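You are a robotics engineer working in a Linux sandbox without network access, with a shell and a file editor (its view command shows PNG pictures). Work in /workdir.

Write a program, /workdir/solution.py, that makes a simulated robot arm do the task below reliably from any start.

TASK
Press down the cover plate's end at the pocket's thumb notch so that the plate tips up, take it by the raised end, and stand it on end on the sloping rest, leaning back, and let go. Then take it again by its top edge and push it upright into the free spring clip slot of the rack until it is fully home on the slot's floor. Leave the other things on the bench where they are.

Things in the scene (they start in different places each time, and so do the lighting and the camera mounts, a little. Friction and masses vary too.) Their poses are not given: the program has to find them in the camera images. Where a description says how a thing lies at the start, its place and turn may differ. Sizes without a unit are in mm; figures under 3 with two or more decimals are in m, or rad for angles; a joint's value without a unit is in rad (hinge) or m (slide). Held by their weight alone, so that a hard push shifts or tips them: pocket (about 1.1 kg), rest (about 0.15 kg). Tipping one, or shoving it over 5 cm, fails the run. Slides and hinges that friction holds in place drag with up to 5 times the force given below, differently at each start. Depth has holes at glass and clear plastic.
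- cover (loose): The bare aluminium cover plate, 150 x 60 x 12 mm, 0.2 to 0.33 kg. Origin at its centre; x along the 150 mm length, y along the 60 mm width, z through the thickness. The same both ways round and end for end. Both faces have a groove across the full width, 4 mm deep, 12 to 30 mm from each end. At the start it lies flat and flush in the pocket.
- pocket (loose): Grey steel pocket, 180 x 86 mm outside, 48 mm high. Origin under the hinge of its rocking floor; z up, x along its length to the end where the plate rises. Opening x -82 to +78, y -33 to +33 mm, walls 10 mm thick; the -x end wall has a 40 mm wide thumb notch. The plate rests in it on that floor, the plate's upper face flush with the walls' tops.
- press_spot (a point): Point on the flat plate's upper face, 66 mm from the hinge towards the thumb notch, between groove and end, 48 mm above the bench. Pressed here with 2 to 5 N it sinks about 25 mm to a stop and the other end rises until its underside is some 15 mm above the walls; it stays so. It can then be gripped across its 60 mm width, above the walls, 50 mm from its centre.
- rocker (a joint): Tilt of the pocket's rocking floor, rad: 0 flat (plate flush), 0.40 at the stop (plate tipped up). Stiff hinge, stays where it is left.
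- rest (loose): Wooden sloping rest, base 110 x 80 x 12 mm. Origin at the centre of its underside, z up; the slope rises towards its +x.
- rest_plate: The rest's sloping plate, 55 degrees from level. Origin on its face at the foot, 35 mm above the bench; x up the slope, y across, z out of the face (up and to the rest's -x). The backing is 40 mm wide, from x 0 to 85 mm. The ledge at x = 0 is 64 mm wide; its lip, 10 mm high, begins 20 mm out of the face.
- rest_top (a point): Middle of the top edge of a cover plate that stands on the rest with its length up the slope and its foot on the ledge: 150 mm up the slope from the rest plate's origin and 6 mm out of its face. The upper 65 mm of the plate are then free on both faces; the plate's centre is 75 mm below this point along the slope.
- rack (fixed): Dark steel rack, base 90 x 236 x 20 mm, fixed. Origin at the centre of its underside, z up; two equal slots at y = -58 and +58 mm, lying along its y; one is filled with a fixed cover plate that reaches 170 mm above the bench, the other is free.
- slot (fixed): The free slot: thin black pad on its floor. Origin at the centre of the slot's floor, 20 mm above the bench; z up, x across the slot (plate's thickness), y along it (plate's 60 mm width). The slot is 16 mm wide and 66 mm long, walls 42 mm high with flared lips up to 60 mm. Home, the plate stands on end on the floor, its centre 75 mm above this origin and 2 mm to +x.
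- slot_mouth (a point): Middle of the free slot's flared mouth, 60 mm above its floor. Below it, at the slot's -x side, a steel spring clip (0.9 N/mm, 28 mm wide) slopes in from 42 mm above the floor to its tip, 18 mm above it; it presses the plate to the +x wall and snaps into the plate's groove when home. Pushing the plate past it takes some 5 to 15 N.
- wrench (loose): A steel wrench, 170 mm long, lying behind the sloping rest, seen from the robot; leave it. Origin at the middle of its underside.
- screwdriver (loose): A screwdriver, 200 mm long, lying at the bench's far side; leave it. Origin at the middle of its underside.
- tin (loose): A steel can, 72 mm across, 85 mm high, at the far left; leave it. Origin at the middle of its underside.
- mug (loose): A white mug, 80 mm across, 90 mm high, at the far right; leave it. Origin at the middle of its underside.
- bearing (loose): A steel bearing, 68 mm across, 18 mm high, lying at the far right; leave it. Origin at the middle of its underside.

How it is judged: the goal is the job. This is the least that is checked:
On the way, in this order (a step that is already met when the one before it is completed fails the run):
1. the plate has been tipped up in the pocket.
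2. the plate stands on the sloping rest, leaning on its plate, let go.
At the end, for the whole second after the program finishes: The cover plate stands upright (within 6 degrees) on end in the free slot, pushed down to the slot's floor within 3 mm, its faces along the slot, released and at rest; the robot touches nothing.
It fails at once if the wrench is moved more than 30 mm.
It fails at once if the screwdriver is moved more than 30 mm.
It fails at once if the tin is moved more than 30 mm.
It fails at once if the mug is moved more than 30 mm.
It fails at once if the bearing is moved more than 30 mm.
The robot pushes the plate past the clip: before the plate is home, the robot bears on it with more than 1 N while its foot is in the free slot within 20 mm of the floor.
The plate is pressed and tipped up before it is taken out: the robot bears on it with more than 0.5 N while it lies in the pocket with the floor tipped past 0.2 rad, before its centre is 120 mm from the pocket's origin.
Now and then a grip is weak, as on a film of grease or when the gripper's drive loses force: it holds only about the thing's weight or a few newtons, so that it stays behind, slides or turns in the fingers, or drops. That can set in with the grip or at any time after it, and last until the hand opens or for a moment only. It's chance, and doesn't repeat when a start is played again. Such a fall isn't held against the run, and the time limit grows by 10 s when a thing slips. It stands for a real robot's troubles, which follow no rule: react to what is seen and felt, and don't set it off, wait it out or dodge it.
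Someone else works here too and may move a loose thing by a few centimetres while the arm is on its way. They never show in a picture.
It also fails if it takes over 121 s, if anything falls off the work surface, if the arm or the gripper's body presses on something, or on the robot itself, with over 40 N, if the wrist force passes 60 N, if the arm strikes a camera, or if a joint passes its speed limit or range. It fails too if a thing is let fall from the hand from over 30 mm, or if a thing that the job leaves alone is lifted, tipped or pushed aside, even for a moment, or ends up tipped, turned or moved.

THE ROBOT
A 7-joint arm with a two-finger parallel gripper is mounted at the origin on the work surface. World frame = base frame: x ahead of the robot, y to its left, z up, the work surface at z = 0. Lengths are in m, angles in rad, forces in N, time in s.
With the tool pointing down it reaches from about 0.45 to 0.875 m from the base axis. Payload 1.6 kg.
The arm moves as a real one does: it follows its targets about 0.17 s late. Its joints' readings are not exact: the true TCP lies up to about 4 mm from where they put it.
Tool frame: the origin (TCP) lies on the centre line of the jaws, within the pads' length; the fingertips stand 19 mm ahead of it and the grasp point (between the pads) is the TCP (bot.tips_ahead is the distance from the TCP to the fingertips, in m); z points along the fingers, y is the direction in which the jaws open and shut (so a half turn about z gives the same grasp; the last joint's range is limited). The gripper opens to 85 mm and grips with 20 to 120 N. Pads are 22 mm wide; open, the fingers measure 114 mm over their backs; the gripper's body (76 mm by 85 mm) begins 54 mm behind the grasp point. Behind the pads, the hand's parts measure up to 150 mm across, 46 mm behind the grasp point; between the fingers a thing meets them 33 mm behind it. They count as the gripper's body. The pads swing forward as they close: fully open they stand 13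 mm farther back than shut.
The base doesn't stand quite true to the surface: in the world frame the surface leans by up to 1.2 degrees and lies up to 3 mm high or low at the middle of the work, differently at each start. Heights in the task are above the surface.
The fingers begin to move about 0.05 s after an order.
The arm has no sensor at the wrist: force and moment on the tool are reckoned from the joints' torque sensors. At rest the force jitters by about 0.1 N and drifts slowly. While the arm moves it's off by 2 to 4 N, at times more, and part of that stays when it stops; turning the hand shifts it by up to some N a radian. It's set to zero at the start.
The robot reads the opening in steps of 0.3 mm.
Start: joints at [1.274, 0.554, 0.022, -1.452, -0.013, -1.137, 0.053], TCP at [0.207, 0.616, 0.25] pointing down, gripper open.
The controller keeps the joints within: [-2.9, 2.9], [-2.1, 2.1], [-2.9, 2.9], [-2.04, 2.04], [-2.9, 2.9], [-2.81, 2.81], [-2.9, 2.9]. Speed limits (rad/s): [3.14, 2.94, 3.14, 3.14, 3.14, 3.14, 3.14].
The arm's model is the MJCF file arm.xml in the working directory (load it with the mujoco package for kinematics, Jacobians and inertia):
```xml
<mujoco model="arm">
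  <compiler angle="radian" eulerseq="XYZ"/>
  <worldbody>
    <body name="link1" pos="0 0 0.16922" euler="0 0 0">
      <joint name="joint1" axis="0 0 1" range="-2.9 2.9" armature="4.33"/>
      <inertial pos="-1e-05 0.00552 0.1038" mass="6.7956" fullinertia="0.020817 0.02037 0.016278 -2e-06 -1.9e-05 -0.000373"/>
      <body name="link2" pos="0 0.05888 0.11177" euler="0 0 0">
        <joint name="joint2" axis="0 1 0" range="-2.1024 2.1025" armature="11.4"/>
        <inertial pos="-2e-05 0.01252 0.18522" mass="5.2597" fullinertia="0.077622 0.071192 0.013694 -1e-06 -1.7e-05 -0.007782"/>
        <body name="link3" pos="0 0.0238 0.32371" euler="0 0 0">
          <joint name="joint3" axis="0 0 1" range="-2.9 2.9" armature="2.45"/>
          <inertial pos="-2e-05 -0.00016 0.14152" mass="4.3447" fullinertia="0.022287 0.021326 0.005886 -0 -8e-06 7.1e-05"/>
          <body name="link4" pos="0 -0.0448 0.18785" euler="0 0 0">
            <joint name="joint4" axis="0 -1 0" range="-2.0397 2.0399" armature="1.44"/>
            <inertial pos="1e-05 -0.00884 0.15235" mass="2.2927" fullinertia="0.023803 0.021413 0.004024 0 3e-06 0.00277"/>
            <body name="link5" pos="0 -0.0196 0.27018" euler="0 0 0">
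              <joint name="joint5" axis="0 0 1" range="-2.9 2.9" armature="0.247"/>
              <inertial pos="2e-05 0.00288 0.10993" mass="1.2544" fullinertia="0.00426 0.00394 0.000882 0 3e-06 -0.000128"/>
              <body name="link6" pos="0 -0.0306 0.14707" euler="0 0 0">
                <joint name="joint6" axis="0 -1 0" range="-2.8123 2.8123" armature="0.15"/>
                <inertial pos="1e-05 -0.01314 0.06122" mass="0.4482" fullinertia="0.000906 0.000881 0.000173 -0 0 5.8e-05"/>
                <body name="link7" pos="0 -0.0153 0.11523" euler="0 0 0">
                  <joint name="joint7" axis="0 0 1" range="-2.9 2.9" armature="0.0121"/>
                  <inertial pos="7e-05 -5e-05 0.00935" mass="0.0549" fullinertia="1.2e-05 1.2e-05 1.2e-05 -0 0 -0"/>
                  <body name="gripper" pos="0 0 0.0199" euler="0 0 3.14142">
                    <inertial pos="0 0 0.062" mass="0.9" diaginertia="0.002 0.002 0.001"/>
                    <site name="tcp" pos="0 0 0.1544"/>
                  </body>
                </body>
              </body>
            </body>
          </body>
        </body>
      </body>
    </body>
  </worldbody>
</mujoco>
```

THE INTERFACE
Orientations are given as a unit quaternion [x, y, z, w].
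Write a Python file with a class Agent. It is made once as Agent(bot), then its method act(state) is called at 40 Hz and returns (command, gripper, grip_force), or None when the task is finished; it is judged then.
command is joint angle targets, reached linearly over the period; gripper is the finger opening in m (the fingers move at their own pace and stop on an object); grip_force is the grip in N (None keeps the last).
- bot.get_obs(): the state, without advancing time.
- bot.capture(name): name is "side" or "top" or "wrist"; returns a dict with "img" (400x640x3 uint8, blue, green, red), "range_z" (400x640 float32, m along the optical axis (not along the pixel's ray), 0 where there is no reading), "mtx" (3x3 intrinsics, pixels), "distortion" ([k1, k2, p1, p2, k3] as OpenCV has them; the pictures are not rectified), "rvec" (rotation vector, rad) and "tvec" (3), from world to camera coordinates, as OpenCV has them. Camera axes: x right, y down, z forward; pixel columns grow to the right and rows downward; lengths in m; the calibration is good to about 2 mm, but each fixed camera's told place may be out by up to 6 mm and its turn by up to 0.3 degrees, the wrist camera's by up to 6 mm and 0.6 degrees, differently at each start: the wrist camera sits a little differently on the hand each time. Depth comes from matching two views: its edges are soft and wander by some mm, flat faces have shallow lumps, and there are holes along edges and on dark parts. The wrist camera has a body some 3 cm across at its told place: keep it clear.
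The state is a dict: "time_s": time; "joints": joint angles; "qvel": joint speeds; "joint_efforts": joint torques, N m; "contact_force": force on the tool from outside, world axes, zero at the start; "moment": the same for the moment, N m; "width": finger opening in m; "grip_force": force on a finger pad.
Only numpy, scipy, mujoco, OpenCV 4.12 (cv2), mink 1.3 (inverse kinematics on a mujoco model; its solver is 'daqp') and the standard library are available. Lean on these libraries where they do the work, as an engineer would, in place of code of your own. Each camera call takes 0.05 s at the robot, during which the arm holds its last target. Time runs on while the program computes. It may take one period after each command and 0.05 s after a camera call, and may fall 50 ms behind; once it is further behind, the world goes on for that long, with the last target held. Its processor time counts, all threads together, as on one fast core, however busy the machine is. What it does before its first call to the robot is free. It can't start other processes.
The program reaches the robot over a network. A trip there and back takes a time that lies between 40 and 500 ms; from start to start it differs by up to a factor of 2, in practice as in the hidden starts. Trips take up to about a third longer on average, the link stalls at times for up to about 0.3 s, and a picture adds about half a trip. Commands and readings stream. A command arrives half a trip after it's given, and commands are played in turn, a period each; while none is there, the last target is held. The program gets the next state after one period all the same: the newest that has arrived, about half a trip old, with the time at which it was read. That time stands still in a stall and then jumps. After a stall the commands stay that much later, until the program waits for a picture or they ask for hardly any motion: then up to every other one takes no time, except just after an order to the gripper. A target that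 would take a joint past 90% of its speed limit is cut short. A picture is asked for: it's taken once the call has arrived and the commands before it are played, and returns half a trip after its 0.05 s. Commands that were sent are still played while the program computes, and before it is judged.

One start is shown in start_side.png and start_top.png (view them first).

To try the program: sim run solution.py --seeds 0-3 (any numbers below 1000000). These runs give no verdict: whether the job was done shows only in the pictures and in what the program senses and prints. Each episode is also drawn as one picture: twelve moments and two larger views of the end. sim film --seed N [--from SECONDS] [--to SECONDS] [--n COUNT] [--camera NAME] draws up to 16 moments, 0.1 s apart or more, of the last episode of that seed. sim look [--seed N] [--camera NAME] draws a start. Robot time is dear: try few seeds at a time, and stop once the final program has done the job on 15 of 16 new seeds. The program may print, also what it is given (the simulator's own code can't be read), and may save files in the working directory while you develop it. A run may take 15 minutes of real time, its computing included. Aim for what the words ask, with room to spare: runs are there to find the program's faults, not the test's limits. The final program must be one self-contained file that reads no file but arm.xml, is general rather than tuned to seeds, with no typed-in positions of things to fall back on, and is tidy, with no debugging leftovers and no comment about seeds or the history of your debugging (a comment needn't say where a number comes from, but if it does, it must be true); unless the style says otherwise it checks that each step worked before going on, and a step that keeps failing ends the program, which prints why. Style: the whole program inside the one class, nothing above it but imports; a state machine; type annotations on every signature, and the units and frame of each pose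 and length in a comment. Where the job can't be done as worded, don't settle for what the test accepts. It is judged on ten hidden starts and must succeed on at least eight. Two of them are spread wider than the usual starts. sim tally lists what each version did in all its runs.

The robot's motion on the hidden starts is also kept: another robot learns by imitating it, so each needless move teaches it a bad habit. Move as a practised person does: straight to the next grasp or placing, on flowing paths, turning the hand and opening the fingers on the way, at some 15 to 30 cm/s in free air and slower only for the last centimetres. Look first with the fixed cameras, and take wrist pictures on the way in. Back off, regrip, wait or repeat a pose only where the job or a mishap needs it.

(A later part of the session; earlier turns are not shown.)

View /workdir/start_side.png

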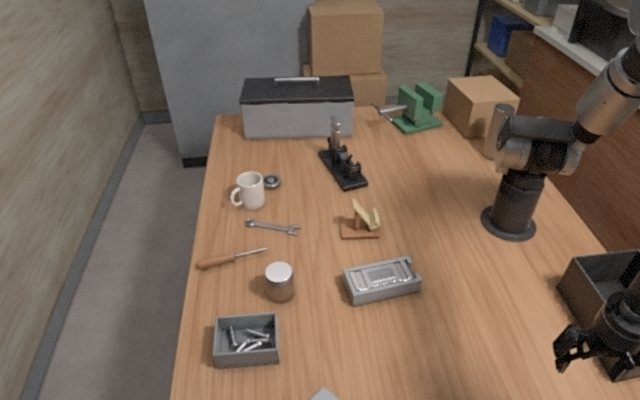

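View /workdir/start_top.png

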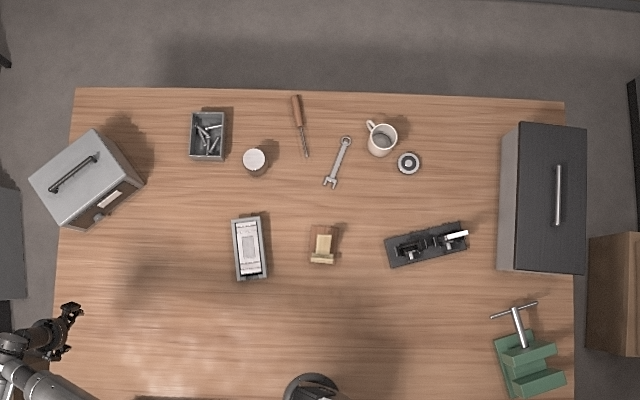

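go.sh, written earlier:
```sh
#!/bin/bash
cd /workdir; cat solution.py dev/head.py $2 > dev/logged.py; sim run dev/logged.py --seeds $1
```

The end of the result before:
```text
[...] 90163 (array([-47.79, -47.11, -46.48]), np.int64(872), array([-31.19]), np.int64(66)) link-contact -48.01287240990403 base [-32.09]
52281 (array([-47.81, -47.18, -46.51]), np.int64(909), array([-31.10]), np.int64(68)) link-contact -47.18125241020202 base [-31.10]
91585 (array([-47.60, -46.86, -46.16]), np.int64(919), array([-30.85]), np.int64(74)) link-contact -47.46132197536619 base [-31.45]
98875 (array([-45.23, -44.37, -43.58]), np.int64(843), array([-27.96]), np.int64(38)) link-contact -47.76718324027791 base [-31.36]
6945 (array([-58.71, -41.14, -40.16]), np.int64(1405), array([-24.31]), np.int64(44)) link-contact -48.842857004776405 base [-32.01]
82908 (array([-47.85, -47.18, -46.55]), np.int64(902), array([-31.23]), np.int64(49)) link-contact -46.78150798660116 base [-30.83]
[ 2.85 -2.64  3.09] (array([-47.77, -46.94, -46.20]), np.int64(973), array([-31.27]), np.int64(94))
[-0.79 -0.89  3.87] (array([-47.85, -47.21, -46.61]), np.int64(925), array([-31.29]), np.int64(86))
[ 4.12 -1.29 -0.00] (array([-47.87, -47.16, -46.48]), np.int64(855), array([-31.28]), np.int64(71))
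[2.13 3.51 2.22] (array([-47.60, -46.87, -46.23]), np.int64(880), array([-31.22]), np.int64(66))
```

```bash
cd /workdir; cat > /tmp/e.py <<'E'
from ed import *
between("        points = points[self._within(points, (-0.02, -0.058","    def _look_wrist",'''        near = points[self._within(points, (-0.02, -0.058, -0.040), (0.02, 0.058, 0.015))]
        shift = -self._fit(self.shapes["pads"], np.eye(4), near, self.mount[:3, 3], (0, 1, 2), 0.008, 0.0015)[:3, 3]
        # The pads say little about z. The flat of each finger's bracket, which faces the camera, says more.
        points = np.abs(points + shift * (1, 1, 0))
        flat = points[self._within(points, (0, 0.053, self.BRACKET - 0.009), (0.005, 0.058, self.BRACKET + 0.009))]
        if len(flat) > 50:
            shift[2] = np.median(flat[:, 2]) - self.BRACKET
        self.mount_shift = shift

''')
edit([("    WALL_TOP = ","    BRACKET = 0.0465                    # m, open fingers' brackets behind the TCP, 55 mm to each side\n    WALL_TOP = ")])
E
PYTHONPATH=dev python /tmp/e.py; cat > dev/an5.py <<'E'
from sc import *
np.set_printoptions(precision=2,floatmode='fixed')
for i,c in zip((72139,9984,90163,52281,91585,98875,6945,82908),(49.3,49.1,48.9,48,48.6,51.4,55.7,47.6)):
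    L,V=load(i);a=restore(V,2);m=a.mount;a._tool=lambda q:V[2]['tool'];a.bench=V[2]['bench'];a._calibrate_wrist()
    print(i,V[2]['shift']*1e3,a.mount_shift*1e3,'contact',c+(a.mount_shift-V[2]['shift'])[2]*1e3, abs(a.mount-m).max())
for i in range(4):
    b=Bot();b.D=pickle.load(open(f'data/s{i}.pkl','rb'));a=Agent(b);a.obs=b.D['st'];a.arm.update(a.obs['joints']);a._calibrate_wrist();print(a.mount_shift*1e3)
E
python dev/an5.py
```

```text
72139 [2.09 3.50 2.16] [2.04 3.45 2.02] contact 49.165467736592426 1.1102230246251565e-16
9984 [ 2.88 -2.65  3.12] [ 2.91 -2.70  3.00] contact 48.979394097932364 3.3306690738754696e-16
90163 [ 4.23 -1.31 -0.06] [ 4.13 -1.38  0.06] contact 49.01907644375358 1.6653345369377348e-16
52281 [-0.81 -0.92  3.90] [-0.76 -0.93  3.98] contact 48.07950328786307 2.220446049250313e-16
91585 [1.08 1.55 2.63] [0.95 1.44 2.52] contact 48.492914566976395 3.3306690738754696e-16
98875 [ 4.31 -2.02  2.02] [ 4.34 -2.10 -0.76] contact 48.62644698458608 2.220446049250313e-16
6945 [-1.63 -0.63  3.30] [-1.65 -0.77 -3.31] contact 49.087483268703565 2.220446049250313e-16
82908 [-0.27  1.12  2.56] [-0.21  1.00  2.79] contact 47.83004772506739 3.3306690738754696e-16
[ 2.85 -2.64  2.97]
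[-0.79 -0.89  4.07]
[ 4.12 -1.29  0.08]
[2.13 3.51 2.12]
```

```bash
cd /workdir; cat > /tmp/e.py <<'E'
from ed import *
edit([("    GRIP, LIGHT_GRIP = 90.0, 32.0       # N; the light one lets the plate give in the slot\n","    FIRM, LIGHT = 90.0, 40.0            # N: width grip; edge grip, which lets the plate give in the slot\n"),
("self.squeeze = self.GRIP                    #","self.squeeze = self.FIRM                    #"),
("        self.squeeze = self.LIGHT_GRIP\n",""),
("def _grip(self, size: float)","def _grip(self, size: float, force: float)"),
("Shuts the fingers on the plate; true if they stop at the given size (m) and squeeze.","Shuts the fingers with `force` (N); true if they stop at the plate's `size` (m) and squeeze."),
("0.0, self.GRIP\n","0.0, force\n"),("> 0.4 * self.GRIP or","> 0.4 * force or"),("> 0.4 * self.GRIP\n","> 0.4 * force\n"),
("self._grip(self.WIDTH)","self._grip(self.WIDTH, self.FIRM)"),("self._grip(self.THICK)","self._grip(self.THICK, self.LIGHT)")])
E
PYTHONPATH=dev python /tmp/e.py
cat > dev/fault.py <<'E'
def _fault(s,r):
    f=FAULTS.get(s.id)
    if not f or getattr(s,'fdone',0): return r
    state,t,dur,w=f
    if s.cur==state and not hasattr(s,'f0') and len(s.L)-s.t0>=t*40: s.f0=len(s.L); print('   FAULT',f,s.obs['time_s'])
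    if hasattr(s,'f0'):
        if len(s.L)-s.f0>=dur*40 or r[1]>0: s.fdone=1
        else: return r[0],w,r[2]
    return r
Agent.fault=_fault
E
cat > dev/f1.py <<'E'
FAULTS={72139:('stand',1.2,.3,.068),90163:('insert',1.0,.3,.022),9984:('stand',0.8,9,.0597),52281:('stand',0.7,.3,.068)}
E
dev/go.sh 0-3 "dev/f1.py dev/fault.py"
```

```text
seed 0: ran (27.97 s, 0.52 s of it while the program computed)
  peaks (forces smoothed over 0.04 s; joint_speed as a share of its limit): {'wrist_N': 11.73, 'joint_speed': 0.53}
  printed:
    [0.0] survey
    ID 9984 shift [ 2.9 -2.6  3.1]
       pocket [601. 159.] -36 miss 0.20
       rest [670.1 -16. ] 19 miss 0.12
       rack [ 441.4 -265.6] 7 miss 0.28
    [0.9] press
       pocket True [-2.2  4.3  0. ] [ 0.   0.  -1.2] sup 91
    [5.9] take
       pocket True [0.5 0.5 0. ] [ 0.   0.  -0.3] sup 143
       plate True [-0.2  0.9  0.5] [0.  1.5 0.2] sup 92
    [9.3] stand
       FAULT ('stand', 0.8, 9, 0.0597) 10.075
       held True [ 33.2   0.  -58. ] [ -0.  -59.3  -0. ] sup 84 w 59.8
       rest True [3.8 3.9 0. ] [ 0.  0. -5.] sup 70
    [13.8] regrip
       rest True [-3.6 -0.3  0. ] [ 0.   0.  -0.5] sup 87
       plate True [-0.5 -1.1  1.3] [-0.1  0.8  0.1] sup 19
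    [19.4] insert
       turn [-5.2  1.6  0. ]
       held True [ 0.2  0.3 -0. ] [ 0.  -0.  -0.2] sup 18 w 11.4
       rack True [3.7 0.2 0. ] [0.  0.  0.7] sup 151
    [22.1] push
    [25.2] check
       rack True [ 0.3 -0.9  0. ] [ 0.   0.  -0.1] sup 183
       plate True [0.3 1.1 0.5] [-0.1 -0.9 -0.2] sup 17
    The plate is home in the slot.
       F press:10 take:8 stand:19 regrip:10 insert:4 push:15 check:3
seed 1: ran (42.39 s, 0.63 s of it while the program computed)
  peaks (forces smoothed over 0.04 s; joint_speed as a share of its limit): {'wrist_N': 19.67, 'joint_speed': 0.67}
  printed:
    [0.0] survey
    ID 72139 shift [2.1 3.5 2.2]
       pocket [ 551.1 -347.8] 27 miss 0.22
       rest [567.4 112.1] -9 miss 0.12
       rack [549.6 394. ] -4 miss 0.27
    [1.2] press
       pocket True [  1.  -11.5   0. ] [ 0.   0.  -0.2] sup 124
    [8.9] take
       pocket True [0.  1.6 0. ] [ 0.   0.  -0.3] sup 146
       plate True [ 0.1 -0.7  0.4] [0.2 1.5 0.2] sup 94
    [12.8] stand
       FAULT ('stand', 1.2, 0.3, 0.068) 13.9417
       HALT 14.9083 [-6.   1.4  1.2] 0.050050000000000004
    15.3 s: the plate slipped out of the fingers; going to 'find'
    [15.3] find
       pocket True [-2.6  0.8  0. ] [0.  0.  0.1] sup 58
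       rest True [ 5.9 -3.5  0. ] [0.  0.  1.2] sup 112
       seek wrist True [ 577.8 -181.8    6.2] [0.0, -0.01, 1.0]
    [17.0] take
       plate True [-1.   0.5  0.1] [0.4 0.2 0.3] sup 92
    [21.8] stand
       HALT 22.5417 [-3.6 10.9  5.7] 0.054626
    22.8 s: the plate met something; going to 'stand'
    [22.8] stand
       HALT 23.4083 [-10.    8.3  29.3] 0.05434
    23.7 s: the plate met something; going to 'stand'
    [23.7] stand
       held True [-0.9  0.  -5.1] [-0.  -4.7 -0. ] sup 86 w 54.3
       rest True [-1.4  0.7  0. ] [0.  0.  1.1] sup 87
    [29.2] regrip
       rest True [-3.4 -1.2  0. ] [ 0.   0.  -0.8] sup 94
       plate True [-0.3 -1.7  1. ] [-0.2  0.9 -0.4] sup 19
    [33.7] insert
       turn [-1.4  1.1  0. ]
       held True [-0.1  0.5  0. ] [ 0. -0.  0.] sup 18 w 11.4
       rack True [ 5.6 -2.4  0. ] [0.  0.  0.3] sup 174
    [36.1] push
    [39.3] check
       rack True [ 0.3 -0.4  0. ] [ 0.   0.  -0.1] sup 173
       plate True [0.3 0.6 0. ] [-0.1 -0.9 -0.1] sup 18
    The plate is home in the slot.
       F press:13 take:10 stand:19 find:4 take:7 stand:34 regrip:8 insert:5 push:11 check:2
seed 2: ran (28.34 s, 1.16 s of it while the program computed)
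  peaks (forces smoothed over 0.04 s; joint_speed as a share of its limit): {'wrist_N': 8.9, 'joint_speed': 0.5}; upsets: ['rest was moved 19 mm at 13.4 s']
  printed:
    [0.0] survey
    ID 90163 shift [ 4.2 -1.3  0.2]
       pocket [583.3 349. ] -19 miss 0.18
       rest [521.8 -72. ] -1 miss 0.11
       rack [ 624.3 -244.1] -14 miss 0.24
    [1.0] press
       pocket True [-7.2 -1.2  0. ] [0. 0. 1.] sup 98
    [5.5] take
       pocket True [-0.2  0.2  0. ] [0.  0.  0.1] sup 142
       plate True [-0.5 -0.   0.6] [0.1 0.4 0.3] sup 88
    [9.1] stand
       held True [-0.9 -0.  -1.1] [ 0.  -0.8  0. ] sup 72 w 57.5
       rest True [-2.3  4.4  0. ] [ 0.  0. -3.] sup 99
    [14.4] regrip
       rest True [-2.  -9.4  0. ] [ 0.   0.  -0.8] sup 94
       plate True [ 0.7 -0.7  0.3] [-0.8  1.6 -0.7] sup 18
    [18.5] insert
       FAULT ('insert', 1.0, 0.3, 0.022) 19.5417
       turn [ 1.6  1.2 -0. ]
    20.8 s: the plate slipped out of the fingers; going to 'find'
    [20.8] find
       pocket False [-0.  0.  0.] [0. 0. 0.] sup 0
       rest False [-0.  0.  0.] [0. 0. 0.] sup 1
       seek wrist True [ 513.9 -134.7   47.9] [0.28, -0.79, 0.54]
    [22.2] take
    22.2 s: there is no room to grip the plate; going to 'find'
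    [22.2] find
       pocket False [-0.  0.  0.] [0. 0. 0.] sup 0
       rest False [-0.  0.  0.] [0. 0. 0.] sup 0
       seek wrist True [ 512.7 -134.5   46.3] [0.26, -0.8, 0.53]
    [23.4] take
    23.4 s: there is no room to grip the plate; going to 'find'
    [23.4] find
       pocket False [-0.  0.  0.] [0. 0. 0.] sup 0
       rest False [-0.  0.  0.] [0. 0. 0.] sup 0
       seek wrist True [ 509.6 -133.8   41.9] [0.28, -0.8, 0.53]
    [24.5] take
    24.5 s: there is no room to grip the plate; going to 'find'
    [24.5] find
       pocket False [-0.  0.  0.] [0. 0. 0.] sup 0
       rest False [-0.  0.  0.] [0. 0. 0.] sup -0
       seek wrist True [ 514.  -134.7   47.9] [0.29, -0.79, 0.54]
    [25.7] take
    25.7 s: there is no room to grip the plate; going to 'find'
    [25.7] find
       pocket False [-0.  0.  0.] [0. 0. 0.] sup 0
       rest False [-0.  0.  0.] [0. 0. 0.] sup 2
       seek wrist True [ 513.7 -134.6   47.6] [0.29, -0.79, 0.54]
    Giving up: 'take' keeps failing. Last trouble: there is no room to grip the plate.
       F press:8 take:8 stand:12 regrip:7 insert:10 find:2
seed 3: ran (41.33 s, 0.76 s of it while the program computed)
  peaks (forces smoothed over 0.04 s; joint_speed as a share of its limit): {'wrist_N': 7.89, 'joint_speed': 0.55}; upsets: ['rest was moved 25 mm at 4.0 s']
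  printed:
    [0.0] survey
    ID 52281 shift [-0.8 -0.9  4.1]
       pocket [ 557.3 -342.1] 6 miss 0.20
       rest [467.5  15.2] -3 miss 0.09
       rack [391.3 318.7] -11 miss 0.28
    [1.0] press
       pocket True [2.6 5.  0. ] [ 0.   0.  -1.2] sup 80
    [8.4] take
       pocket True [-0.1  0.6  0. ] [0.  0.  0.1] sup 139
       plate True [-0.6  0.1  0.1] [-0.   0.5 -0.1] sup 77
    [12.1] stand
       FAULT ('stand', 0.7, 0.3, 0.068) 12.8083
       HALT 13.6583 [ 1.2 -2.4 -1.2] 0.050050000000000004
    14.1 s: the plate slipped out of the fingers; going to 'find'
    [14.1] find
       pocket True [-2.4 -1.1  0. ] [0.  0.  0.2] sup 148
       rest True [-14.1  27.1   0. ] [0.  0.  0.7] sup 106
       seek wrist True [ 554.3 -340.    41.8] [0.17, 0.01, 0.99]
    [15.5] press
       pocket True [ 2.5 -0.9  0. ] [ 0.   0.  -0.4] sup 115
    [19.6] take
       pocket True [0.2 1.6 0. ] [0.  0.  0.5] sup 140
       plate True [-0.1 -2.   0.3] [-0.1  1.5 -0.3] sup 80
    [23.3] stand
       held True [-1.6  0.  -3. ] [-0.  -2.5 -0. ] sup 6 w 57.5
       rest True [ 2.2 -0.7  0. ] [ 0.   0.  -1.5] sup 115
    [28.5] regrip
       rest True [-4.2  0.7  0. ] [0.  0.  1.1] sup 84
       plate True [-1.1 -0.   1.7] [0.5 0.7 0.5] sup 27
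    [32.6] insert
       turn [-2.1  2.7  0. ]
       held True [-0.4  0.5  0. ] [-0.   0.  -0.1] sup 17 w 11.4
       rack True [-1.9  8.   0. ] [ 0.   0.  -1.1] sup 198
    [35.4] push
    [38.5] check
       rack True [-0.9 -0.6  0. ] [ 0.   0.  -0.2] sup 168
       plate True [-0.2 -0.1  0.5] [0.1 1.  0. ] sup 17
    The plate is home in the slot.
       F press:5 take:4 stand:14 find:4 press:4 take:5 stand:15 regrip:4 insert:7 push:9 check:4
seed 0 drawn, picture: /workdir/pics/film_21_0.png
seed 1 drawn, picture: /workdir/pics/film_21_1.png
seed 2 drawn, picture: /workdir/pics/film_21_2.png
seed 3 drawn, picture: /workdir/pics/film_21_3.png
4 run
```

```bash
cd /workdir; python dev/tr.py 72139 20.9 24 rest | cut -c1-100; python dev/pl.py 72139 3 4 5 6
```

View /workdir/pics/film_21_2.png

View /workdir/pics/b.png

```text
20.91 [   6.6 -311.2   21.7] [ -13.0 -324.6   54.1] [-6.3  8.3  0.5] 84.9 0 [0.0, -1.97, 1.36, -0.54
20.96 [   6.6 -311.2   21.7] [ -10.3 -322.7   49.4] [-4.5  8.6  1.6] 84.9 0 [0.0, -1.97, 1.36, -0.54
21.01 [   6.6 -311.2   21.7] [  -7.5 -320.7   44.5] [-4.0  8.7  1.3] 84.9 0 [0.0, -1.97, 1.36, -0.54
21.06 [   6.6 -311.2   21.7] [  -4.9 -318.5   39.8] [-4.9  5.6  1.8] 84.9 0 [0.0, -1.97, 1.36, -0.54
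21.11 [   6.6 -311.2   21.7] [  -2.5 -316.6   35.4] [-5.0  6.6  0.7] 84.9 0 [0.0, -1.97, 1.36, -0.54
21.17 [   6.6 -311.2   21.7] [  -0.0 -314.8   31.0] [-2.6  7.3 -0.4] 84.9 0 [0.0, -1.97, 1.36, -0.54
21.21 [   6.6 -311.2   21.7] [   1.4 -313.7   28.5] [-2.7  7.0 -0.2] 84.9 0 [0.0, -1.97, 1.36, -0.54
21.27 [   6.6 -311.2   21.7] [   3.1 -312.6   25.8] [-5.4  9.4  0.4] 84.9 0 [0.0, -1.97, 1.36, -0.54
21.32 [   6.6 -311.2   21.7] [   4.3 -312.0   24.3] [-5.4  9.0  1.9] 84.9 0 [0.0, -1.97, 1.36, -0.54
21.35 [   6.6 -311.2   21.7] [   4.9 -311.7   23.5] [-5.6  8.4  1.2] 84.9 0 [0.0, -1.97, 1.36, -0.54
21.41 [   6.6 -311.2   21.7] [   5.7 -311.4   22.7] [-5.3  8.3  1.8] 84.9 0 [0.0, -1.97, 1.36, -0.54
21.47 [   6.6 -311.2   21.7] [   6.2 -311.3   22.4] [-6.2  8.4  2.0] 84.9 0 [0.0, -1.97, 1.36, -0.54
21.51 [   6.6 -311.2   21.7] [   6.4 -311.2   22.3] [-6.2  8.6  2.0] 84.9 0 [0.0, -1.97, 1.36, -0.54
21.57 [   6.6 -311.2   21.7] [   6.6 -311.3   22.2] [-5.4  8.5  2.3] 84.9 0 [0.0, -1.97, 1.36, -0.54
21.61 [   6.6 -311.2   21.7] [   6.7 -311.3   22.2] [-5.5  8.5  2.5] 84.9 0 [0.0, -1.97, 1.36, -0.54
21.66 [   6.6 -311.2   21.7] [   6.7 -311.3   22.2] [-5.6  8.5  2.3] 79.5 0 [0.0, -1.97, 1.36, -0.54
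21.72 [   6.6 -311.2   21.7] [   6.8 -311.3   22.1] [-5.7  8.5  2.1] 71.5 0 [0.0, -1.97, 1.36, -0.54
21.77 [   6.6 -311.2   21.7] [   6.7 -311.3   22.1] [-5.3  8.6  2.4] 64.6 0 [0.0, -1.97, 1.36, -0.54
21.82 [   6.6 -311.2   21.7] [   6.9 -311.1   22.3] [-12.8   6.9  30.0] 57.5 52 [-0.0, -1.97, 1.36, 
21.87 [   6.5 -311.3   21.8] [   7.8 -310.8   23.0] [-8.5  9.3 15.1] 54.9 92 [-0.0, -1.97, 1.35, -0.
21.91 [   6.1 -311.5   22.2] [   7.8 -310.9   23.0] [-9.7  8.9 17.7] 54.9 92 [-0.0, -1.97, 1.35, -0.
21.97 [   5.2 -312.1   23.3] [   7.8 -310.9   23.0] [-9.5  9.3 17.5] 54.9 92 [-0.0, -1.97, 1.35, -0.
22.02 [   3.8 -313.1   25.6] [   7.8 -310.9   23.0] [-9.6  9.2 17.5] 54.9 92 [-0.0, -1.98, 1.34, -0.
22.07 [   1.9 -314.3   29.5] [   7.8 -310.9   23.0] [-9.4  9.3 17.6] 54.9 92 [-0.0, -1.98, 1.33, -0.
22.12 [  -0.0 -315.6   35.7] [   7.8 -310.9   23.0] [-9.5  9.2 17.5] 54.9 92 [-0.0, -1.98, 1.31, -0.
22.17 [  -1.6 -316.7   44.1] [   7.8 -310.9   23.0] [-9.4  9.2 17.6] 54.9 92 [-0.0, -1.99, 1.29, -0.
22.21 [  -2.7 -317.4   54.7] [   7.8 -310.9   23.0] [-9.5  9.2 17.5] 54.9 92 [-0.0, -1.99, 1.26, -0.
22.27 [  -3.2 -317.7   66.8] [   7.8 -310.9   23.0] [-9.4  9.1 17.5] 54.9 92 [-0.0, -1.99, 1.22, -0.
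22.32 [  -3.4 -317.8   79.9] [   7.8 -310.9   23.0] [-9.4  9.1 17.6] 54.9 92 [-0.0, -1.99, 1.18, -0.
22.37 [  -3.4 -317.8   93.3] [   7.8 -310.9   23.0] [-9.5  9.2 17.6] 54.9 92 [-0.0, -1.98, 1.14, -0.
22.42 [  -3.3 -317.2  106.3] [   7.8 -310.9   23.0] [-9.6  9.2 17.6] 54.9 92 [-0.0, -1.98, 1.1, -0.5
22.47 [  -3.1 -315.3  118.2] [   7.8 -310.9   23.0] [-9.6  9.2 17.7] 54.9 92 [-0.0, -1.98, 1.07, -0.
22.52 [  -2.6 -311.4  128.2] [   7.8 -310.9   23.0] [-8.8  9.7 12.0] 54.9 93 [-0.0, -1.97, 1.03, -0.
22.56 [   5.9 -310.2   77.0] [   7.6 -311.0   23.2] [-5.0  9.2  3.3] 54.6 95 [0.0, -1.97, 1.19, -0.5
22.62 [   7.8 -310.9   23.1] [   5.9 -311.5   23.7] [-5.9  9.7 -0.4] 54.6 95 [0.0, -1.97, 1.36, -0.5
22.67 [   7.8 -310.9   23.1] [   3.7 -312.3   25.5] [-5.1  9.1 -1.7] 54.6 95 [0.0, -1.97, 1.36, -0.5
22.72 [   7.8 -310.9   23.1] [   1.5 -313.3   29.5] [-4.8  9.5 -3.5] 54.6 95 [0.0, -1.97, 1.36, -0.5
22.77 [   7.8 -310.9   23.1] [  -0.3 -314.4   35.8] [-3.1  8.1 -2.8] 54.3 95 [0.0, -1.97, 1.36, -0.5
22.81 [   7.8 -310.9   23.1] [  -1.4 -315.3   42.6] [-5.0  8.4 -3.3] 54.3 95 [0.0, -1.97, 1.36, -0.5
22.86 [   7.7 -310.9   23.2] [  -2.3 -316.3   52.7] [-4.4 10.1 -2.0] 54.3 95 [0.0, -1.97, 1.36, -0.5
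22.92 [   7.5 -311.0   23.4] [  -2.9 -317.6   66.3] [-4.7  9.7 -2.3] 54.3 95 [-0.0, -1.97, 1.36, -0.
22.97 [   6.9 -311.4   24.1] [  -3.5 -317.9   78.8] [-6.6  8.1 -3.3] 54.3 95 [-0.0, -1.97, 1.35, -0.
23.02 [   5.8 -312.2   25.7] [  -3.8 -317.6   91.7] [-5.9 10.1 -1.9] 54.3 95 [-0.0, -1.97, 1.35, -0.
23.07 [   4.1 -313.3   28.8] [  -3.4 -316.6  104.3] [-7.2  9.3  0.9] 54.3 95 [-0.0, -1.98, 1.34, -0.
23.11 [   2.1 -314.6   33.8] [  -0.9 -315.3  111.7] [-6.6  7.1  3.8] 54.3 96 [-0.0, -1.98, 1.32, -0.
23.16 [   0.3 -315.8   41.1] [   5.2 -313.9  109.2] [-6.0  8.0  6.5] 54.3 97 [-0.0, -1.98, 1.3, -0.5
23.21 [  -1.1 -316.7   50.7] [  11.0 -313.0   90.9] [-1.0  7.6  3.1] 54.3 98 [-0.0, -1.98, 1.27, -0.
23.27 [  -1.9 -317.2   62.1] [  10.4 -311.5   59.8] [-3.5  8.5 -4.8] 54.3 97 [-0.0, -1.99, 1.24, -0.
23.32 [  -2.2 -317.5   74.8] [   7.1 -310.2   38.6] [-7.7  6.6 -5.5] 54.3 96 [-0.0, -1.99, 1.2, -0.5
23.37 [  -2.2 -317.5   88.1] [   5.2 -309.1   26.8] [-5.7  7.4 -3.3] 54.3 97 [-0.0, -1.98, 1.16, -0.
23.41 [   0.7 -315.2   77.3] [   5.3 -308.8   23.1] [-11.5   6.8  29.1] 54.3 101 [-0.0, -1.98, 1.19,
23.46 [   4.5 -310.9   41.5] [   6.8 -308.7   23.2] [-4.6  9.8  4.7] 54.3 102 [0.0, -1.97, 1.29, -0.
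23.52 [   5.3 -308.8   23.1] [   7.3 -309.8   23.4] [-4.5  9.2 -0.9] 54.3 99 [0.0, -1.97, 1.34, -0.5
23.56 [   5.3 -308.8   23.1] [   7.4 -310.3   23.9] [-4.5 10.1 -1.5] 54.3 98 [0.0, -1.97, 1.34, -0.5
23.61 [   5.3 -308.8   23.1] [   7.0 -310.9   24.9] [-4.2 10.1 -1.8] 54.3 98 [0.0, -1.97, 1.34, -0.5
23.67 [   5.3 -308.8   23.1] [   5.6 -312.1   27.0] [-3.7  9.0 -2.6] 54.3 98 [0.0, -1.97, 1.34, -0.5
23.72 [   5.3 -308.8   23.1] [   3.7 -313.1   30.3] [-4.2  8.4 -2.5] 54.3 97 [0.0, -1.97, 1.34, -0.5
23.77 [   5.2 -308.9   23.2] [   1.8 -314.3   35.4] [-5.3  7.7 -4.1] 54.3 97 [-0.0, -1.97, 1.34, -0.
23.82 [   4.8 -309.1   23.7] [   0.2 -315.4   42.7] [-3.4  7.7 -2.2] 54.3 96 [-0.0, -1.97, 1.34, -0.
23.86 [   4.0 -309.7   24.8] [  -0.8 -316.1   50.3] [-5.2  8.0 -4.5] 54.3 95 [-0.0, -1.97, 1.33, -0.
23.92 [   2.5 -310.7   27.0] [  -1.6 -317.4   63.1] [-5.2  8.0 -4.0] 54.3 95 [-0.0, -1.98, 1.33, -0.
23.96 [   0.6 -311.9   31.0] [  -1.5 -318.1   72.7] [-6.1  7.9 -0.1] 54.3 96 [-0.0, -1.98, 1.31, -0.
cpu [('press', 0.69), ('press', 0.13), ('take', 0.05), ('take', 0.26), ('take', 0.71), ('take', 0.11), ('stand', 0.04), ('stand', 0.24), ('regrip', 0.16), ('push', 0.24)]
```

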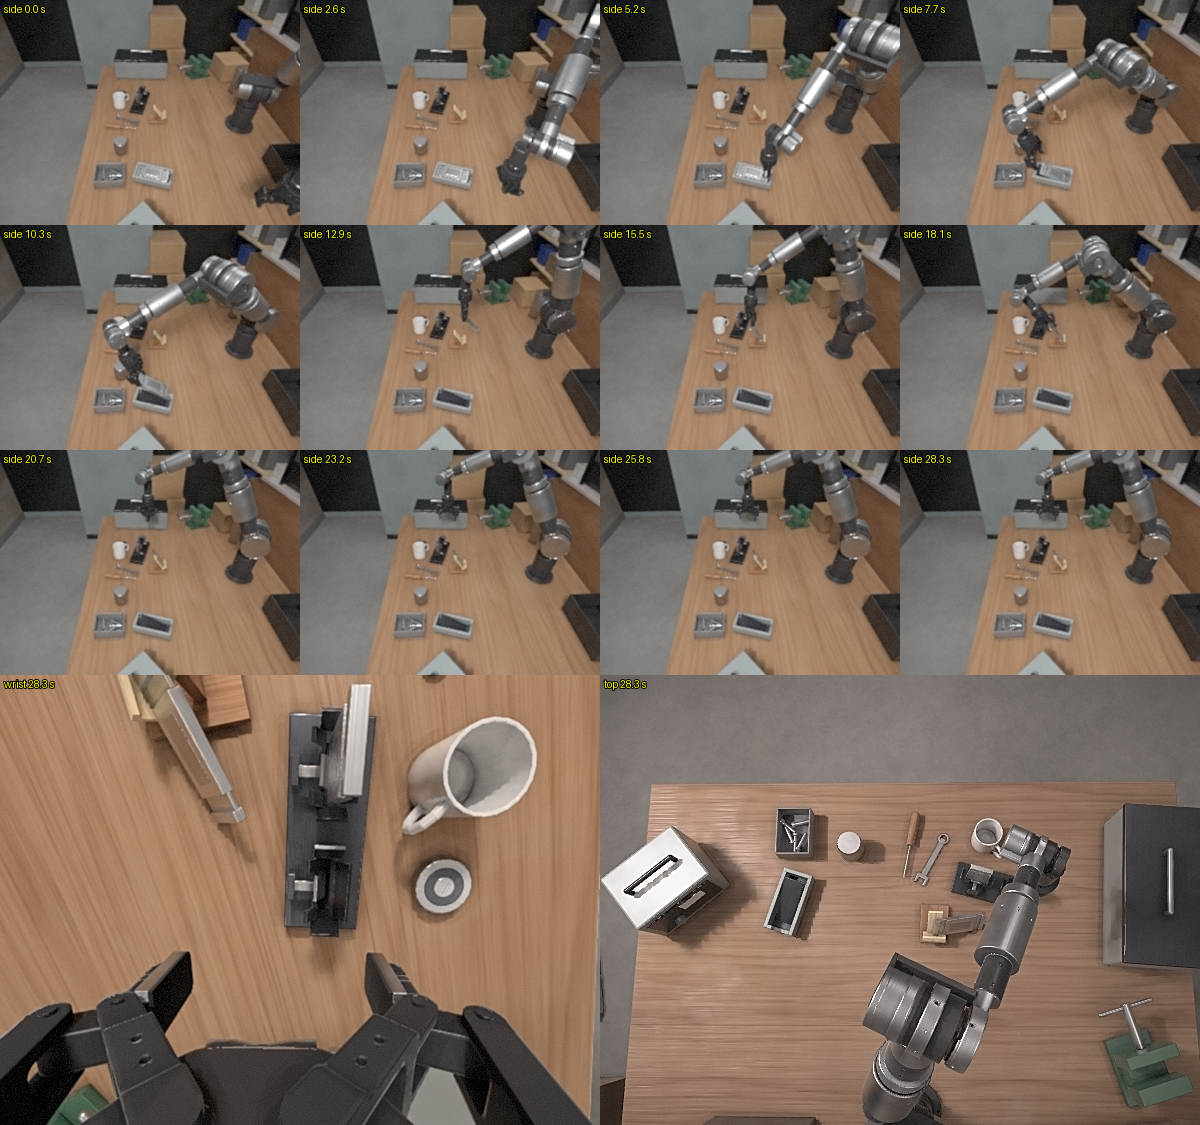

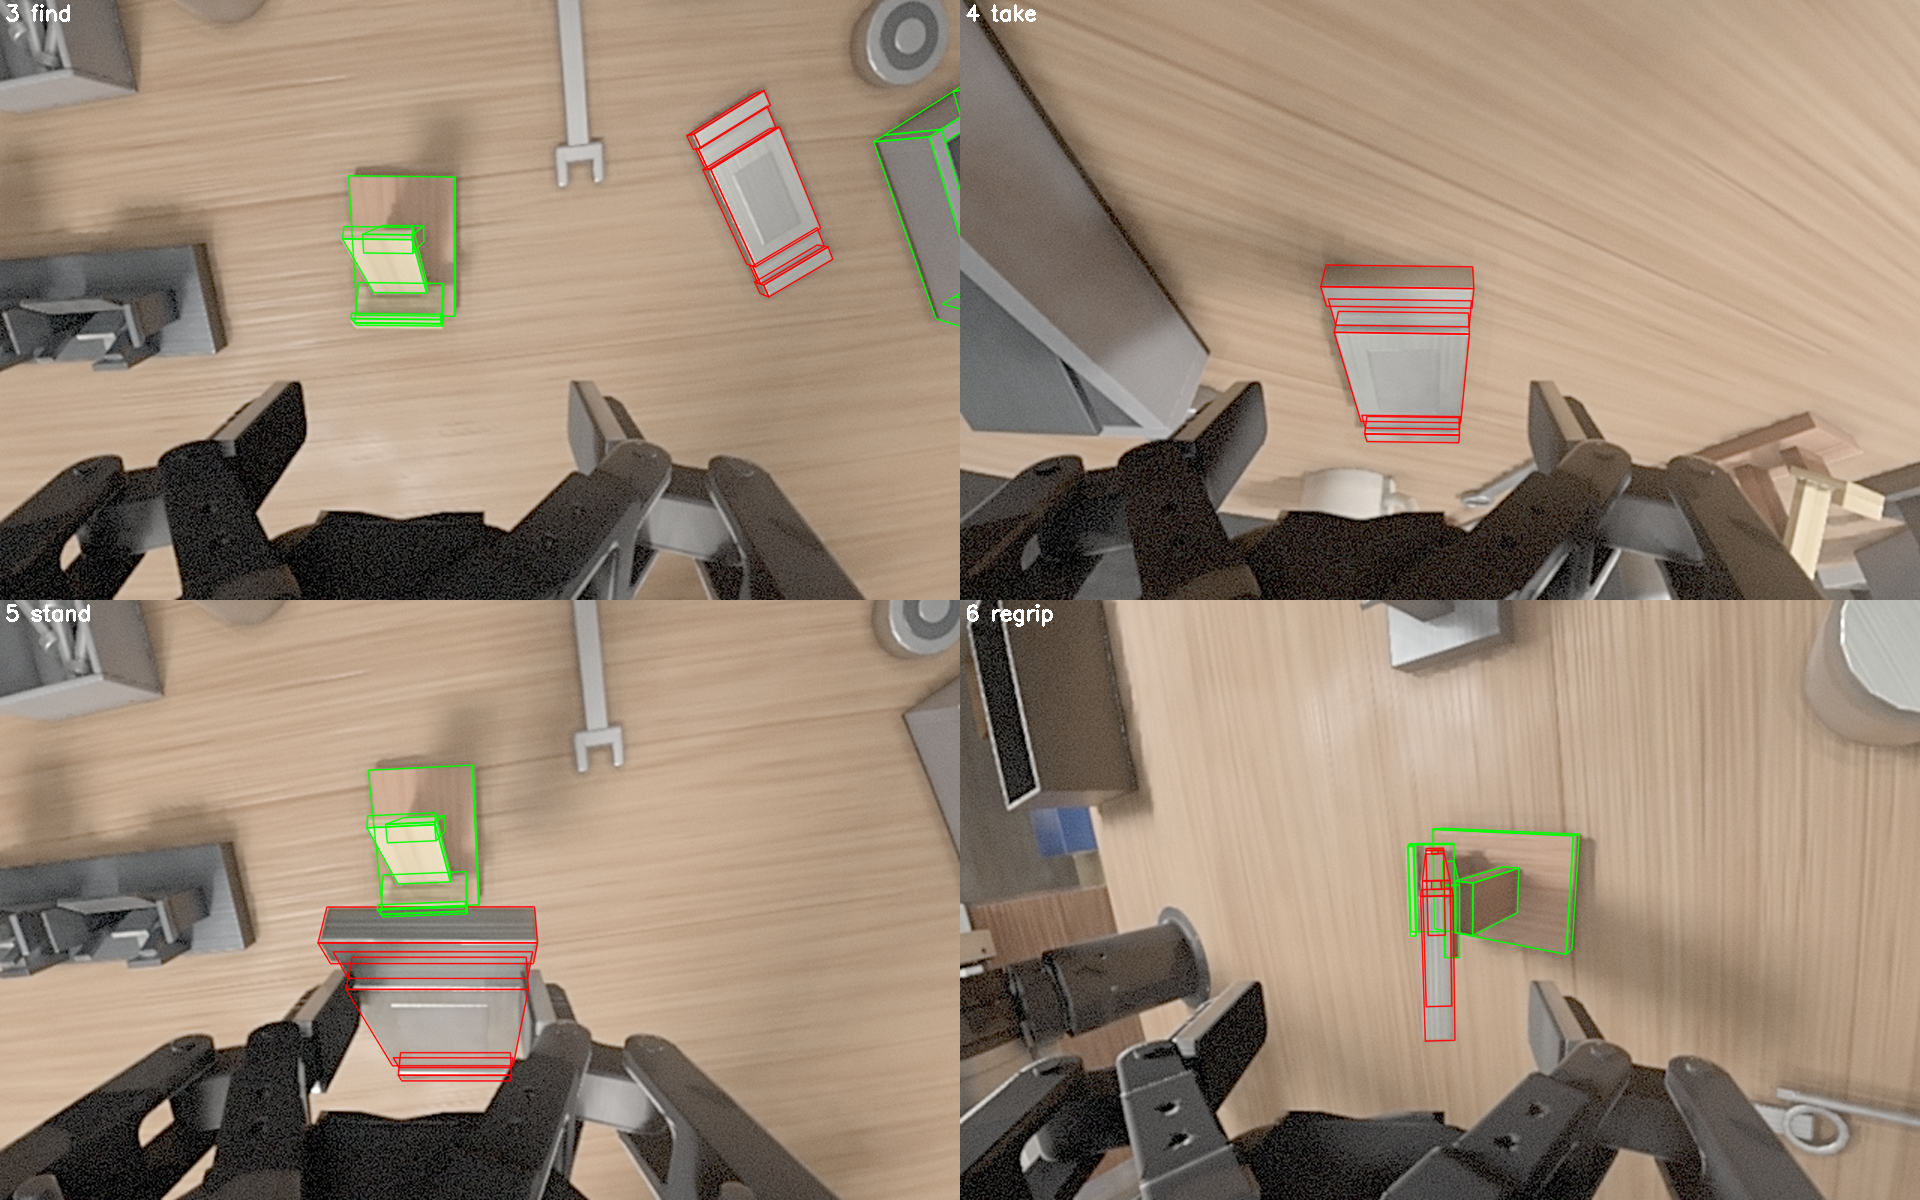

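```bash
cd /workdir; cat > /tmp/e.py <<'E'
from ed import *
between("    def _take(self)","        # A plate that has swung",'''    def _take(self) -> Generator[None, None, str]:
        """Comes up to the plate, looks at it from close by and grips it, across its width if it can."""
        in_pocket = self._is_in_pocket(self.plate)
        plan = self._plan_first_grip()
        if plan is None:
            return self._setback("there is no room to grip the plate", "find")
        grasp, _, opening = plan
        rise = self._rise(self.WALL_TOP + 0.040)
        if not (yield from self._move(rise + self._transit(self._backed(grasp, 0.058), rise), opening=opening)):
            return self._setback("the hand met something on the way to the plate", "find")
        yield from self._look_wrist()
        self._relocate("pocket")
        if not in_pocket:
            self._relocate("rest")
        if not self._refine_plate(self._pocket_guesses() if in_pocket else [self.plate]):
            return self._setback("the plate is not where it was expected", "find")
        if self._needs_pressing():
            self.press_z = max(self.press_z - 0.0015, self.PRESS_Z - 0.003)
            return self._setback("the plate has not tipped up fully", "press")
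        plan = self._plan_first_grip()
        if plan is None:
            return self._setback("there is no room to grip the plate", "find")
        grasp, size, self.opening = plan
        detour = self._transit(self._backed(grasp, 0.058)) if np.abs(grasp - self._tool())[:3, :3].max() > 0.3 else []
        route = [(self._backed(grasp, 0.040), self.NEAR), (self._backed(grasp, 0.008), self.NEAR), (grasp, self.SLOW)]
        if not (yield from self._move(detour + route, force=18.0)):
            return self._setback("the hand met something on the way to the plate", "find")
        if not (yield from self._grip(size, self.FIRM)):
            return self._setback("the fingers have no hold on the plate", "find")
        return "stand"

    def _stand(self) -> Generator[None, None, str]:
        """Carries the plate to the rest, sets its foot on the ledge, leans it back and lets go."""
        side = np.sign(self._into(self.poses["rest"], self._tool()[:3, 3])[1])
        hovers = [self._rest_lookout(side * aside) for aside in (0.03, 0.12)]
        if not (yield from self._carry(self._lift(0.012, 0.012, 0.14), hovers, "rest")):
            return self._setback(self.trouble, "find" if self._lost() else "stand")

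''')
between("        start = self._tool()\n        hover = self._shifted(grasp, self.plate","        self.opening = self.AJAR\n        yield from self._look_wrist()",'''        start = self._tool()
        hover = self._shifted(grasp, self.plate[:3, :3] @ (0.058, 0, 0.015))
        near = np.linalg.norm((start - grasp)[:3, 3]) < 0.05
        if near and self.held_width == self.WIDTH:      # the open jaws have room to turn around the plate
            route = [(self._shifted(self._backed(start, 0.01), self.plate[:3, 0] * 0.015), self.NEAR),
                     (hover, self.FREE)]
        else:
            route = [(self._backed(start, 0.06), self.NEAR)] if near else []
            route += self._transit(hover, route)
        if not (yield from self._move(route)):
            return self._setback("the hand met something on the way to the top edge", "find")
''')
between("    def _plan_width_grip","    def _plan_edge_grip",'''    def _pinch(self, lean: float, side: float, off: float = 0.0) -> NDArray:
        """Tool pose in the plate frame, jaws on both faces at the +x end, `off` (m) along its y.

        The fingers point `lean` (rad) off the plate's length; the camera is towards `side` (+1, -1) of y."""
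        grip = self._pose((self.LENGTH / 2 - self.EDGE_DEPTH, off, 0), yaw=lean)
        grip[:3, :3] = grip[:3, :3] @ np.array([[0, 0, -1], [side, 0, 0], [0, -side, 0]])
        return grip

    def _width_options(self, relief: NDArray, opening: float) -> list[tuple[float, NDArray, NDArray]]:
        """Cost, plate pose and grip (plate frame) of the width grips with room at a jaw `opening` (m)."""
        hand = np.vstack([self._hand_points(self.WIDTH), self._hand_points(opening)])
        reaches = np.arange(0.014, -0.008, -0.001)
        options = []
        for end, along, angle in product((0.0, np.pi), (0.058, 0.035), np.radians(np.arange(5, 86, 10))):
            plate = self.plate @ self._pose(yaw=end)
            tool = plate @ self._width_grip(along, angle, 0.0)
            clear = self._headroom(relief, tool, hand + np.outer(reaches, (0, 0, 1))[:, None]) > 0.0035
            reach = reaches[clear.argmax()]
            # m, how far the pads' leading corner gets past the plate's near face
            bite = self.THICK / 2 + reach * np.sin(angle) + self.PAD_HALF * np.cos(angle)
            if clear.any() and bite > 0.007:
                cost = abs(angle - np.radians(52)) - 100 * min(bite, 0.018) + 5 * along
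                options.append((cost, plate, self._width_grip(along, angle, reach)))
        return options

    def _pinch_options(self, relief: NDArray, opening: float) -> list[tuple[float, NDArray, NDArray]]:
        """The same for pinches at a corner, which suit a plate that has come to lie on an edge."""
        hand = self._hand_points(opening)
        options = []
        for end, face, side, lean in product((0.0, np.pi), (0.0, np.pi), (-1, 1), np.radians(np.arange(-75, 76, 15))):
            plate = self.plate @ self._pose(yaw=end, roll=face)
            grip = self._pinch(lean, side, 0.011 * np.sign(lean))
            tools = (plate @ grip, self._plate_on_rest() @ grip)
            if min(self._headroom(relief, tool, hand) for tool in tools) > 0.004:
                options.append((0.5 * abs(lean) + tools[0][2, 2], plate, grip))
        return options

    def _plan_first_grip(self) -> Optional[tuple[NDArray, float, float]]:
        """The best grip that is within reach both here and at the rest, or None.

        Returns the tool pose, the plate's size between the jaws (m) and their opening on the way (m)."""
        relief, heading = self._relief(0.003), self._tool()[:3, 0]
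        for source, size, opening in ((self._width_options, self.WIDTH, self.OPEN),
                                      (self._width_options, self.WIDTH, self.WIDTH + 0.010),
                                      (self._pinch_options, self.THICK, self.THICK + 0.018)):
            options = [(cost + 0.3 * np.arccos(np.clip((plate @ grip)[:3, 0] @ heading, -1, 1)), plate, grip)
                       for cost, plate, grip in source(relief, opening)]
            best, least = None, np.inf
            for cost, plate, grip in sorted(options, key=self._first):
                if cost >= least:
                    break
                cost += self._strain(plate @ grip) + self._strain(self._plate_on_rest() @ grip)
                if cost < least:
                    best, least = (plate, grip), cost
            if best is not None:
                self.plate = best[0]
                return best[0] @ best[1], size, opening
        return None

''')
between("        baseline, step = np.array","            if self.carrying and self._lost():",'''        # Readings come late: on leaving a contact they still show it for a while.
        deaf, force = (0.0, force) if force is not None else (1.0, 28.0)     # s, N
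        step = np.zeros(7)
        for tick, (sample, turn) in enumerate(zip(track[1:], Rotation.from_quat(track[1:, 3:7]).as_matrix())):
            if tick * self.PERIOD >= deaf and np.linalg.norm(self.obs["contact_force"] - self.idle_force) > force:
                gone = np.linalg.norm((self._tool() - self._tool(self.obs["joints"]))[:3, 3])
                count = max(4, round(gone / self.FREE / self.PERIOD))
                yield from self._halt(np.tile((self.obs["joints"] - self.arm.q) / count, (count, 1)))
                return False
''')
edit([("force: float = 25.0,","force: Optional[float] = None,"),
('''        Stops short and returns false if the force on the tool grows by `force` (N) or the plate is lost."""''',
'''        Returns false after stopping short if the plate is lost, or after backing up to where the hand
        met something; `force` (N) is what counts as that on a move that is meant to end near contact."""'''),
('''            grip = self._pose((self.LENGTH / 2 - self.EDGE_DEPTH, 0, 0), yaw=lean)
            grip[:3, :3] = grip[:3, :3] @ np.array([[0, 0, -1], [side, 0, 0], [0, -side, 0]])
''','''            grip = self._pinch(lean, side)
'''),
("        self.obs = self.bot.get_obs()\n","        self.obs = self.bot.get_obs()\n        self.idle_force = np.array(self.obs[\"contact_force\"])\n"),
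("        self.opening = self.OPEN                    #","        self.idle_force = np.zeros(3)               # N, world frame: the reading at the last picture\n        self.opening = self.OPEN                    #"),
("        yield from self._release(self.OPEN)\n        self.plate","        yield from self._release(self.OPEN if self.held_width == self.WIDTH else self.AJAR)\n        self.plate"),
('''        """A tool pose above the rest, `aside` (m) along its y, that sees it past the held plate."""
''','''        """A tool pose above the rest, `aside` (m) along its y, that sees it past the held plate."""
        if self.held_width != self.WIDTH:
            return self._shifted(self._holding(self._plate_on_rest()), self.poses["rest"][:3, :3] @ (-0.04, aside, 0.09))
'''),
("back = [(tool @ self._pose((0, 0, -0.04)), self.NEAR)]","back = [(self._backed(tool, 0.045), self.NEAR)]"),
('''    @staticmethod
    def _out_of''','''    def _backed(self, tool: NDArray, distance: float) -> NDArray:
        """A tool pose drawn back along the fingers by `distance` (m)."""
        return self._shifted(tool, -distance * tool[:3, 2])

    @staticmethod
    def _out_of'''),
('self.obs["width"] < size - 0.008:','self.obs["width"] < 0.7 * size:'),
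('abs(self.obs["width"] - size) < 0.006 and','0.7 * size < self.obs["width"] < size + 0.004 and'),
('> self.held_width - 0.009','> 0.7 * self.held_width'),
("FIRM, LIGHT = 90.0, 40.0","FIRM, LIGHT = 80.0, 40.0"),
("        points = np.array([*pads, *backs, *links, *body, *camera])","        wrist = product((-0.05, 0.05), (0.05,), (-0.18, -0.24, -0.30))\n        points = np.array([*pads, *backs, *links, *body, *camera, *wrist])"),
("fingers, body and camera at","fingers, body, camera and wrist at"),
('''        yield from self._release(self.OPEN)
        tool = self._tool()''','''        yield from self._release(max(self.opening, self.held_width + 0.025))
        tool = self._tool()'''),
('''        yield from self._move(self._transit(self._press_pose(self._press_tilt(), self.WALL_TOP + 0.07)))
''','''        if not (yield from self._move(self._transit(self._press_pose(self._press_tilt(), self.WALL_TOP + 0.07)))):
            return self._setback("the hand met something on the way to the pocket", "find")
'''),
])
E
PYTHONPATH=dev python /tmp/e.py
cat > dev/t3.py <<'E'
from sc import *
np.set_printoptions(precision=3)
L,V=load(90163);k=len(V)-1;a=restore(V,k);a._seek_plate();t=time.process_time();p=a._plan_first_grip();print(p,time.process_time()-t)
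print(a._joints_for(p[0]),a._joints_for(a._plate_on_rest()@np.linalg.inv(a.plate)@p[0]))
for i in (98875,6945,99946,9984,52281):
    L,V=load(i);S=[(k,T) for k,v in enumerate(V) for s,T in v['items'] if s=='rest' and v['state']=='stand'][-1];k0,T=S;o=[]
    for k in range(k0+1,len(V)):
        a=restore(V,k);a.view['camera']
        if a._relocate('rest'): o.append((V[k]['state'],((np.linalg.inv(T)@a.poses['rest'])[:2,3]*1e3).round(1).tolist()))
    print(i,o)
E
python dev/t3.py
```

```text
None 0.11341071000000014
Traceback (most recent call last):
  File "/workdir/dev/t3.py", line 4, in <module>
    print(a._joints_for(p[0]),a._joints_for(a._plate_on_rest()@np.linalg.inv(a.plate)@p[0]))
                        ~^^^
TypeError: 'NoneType' object is not subscriptable
```

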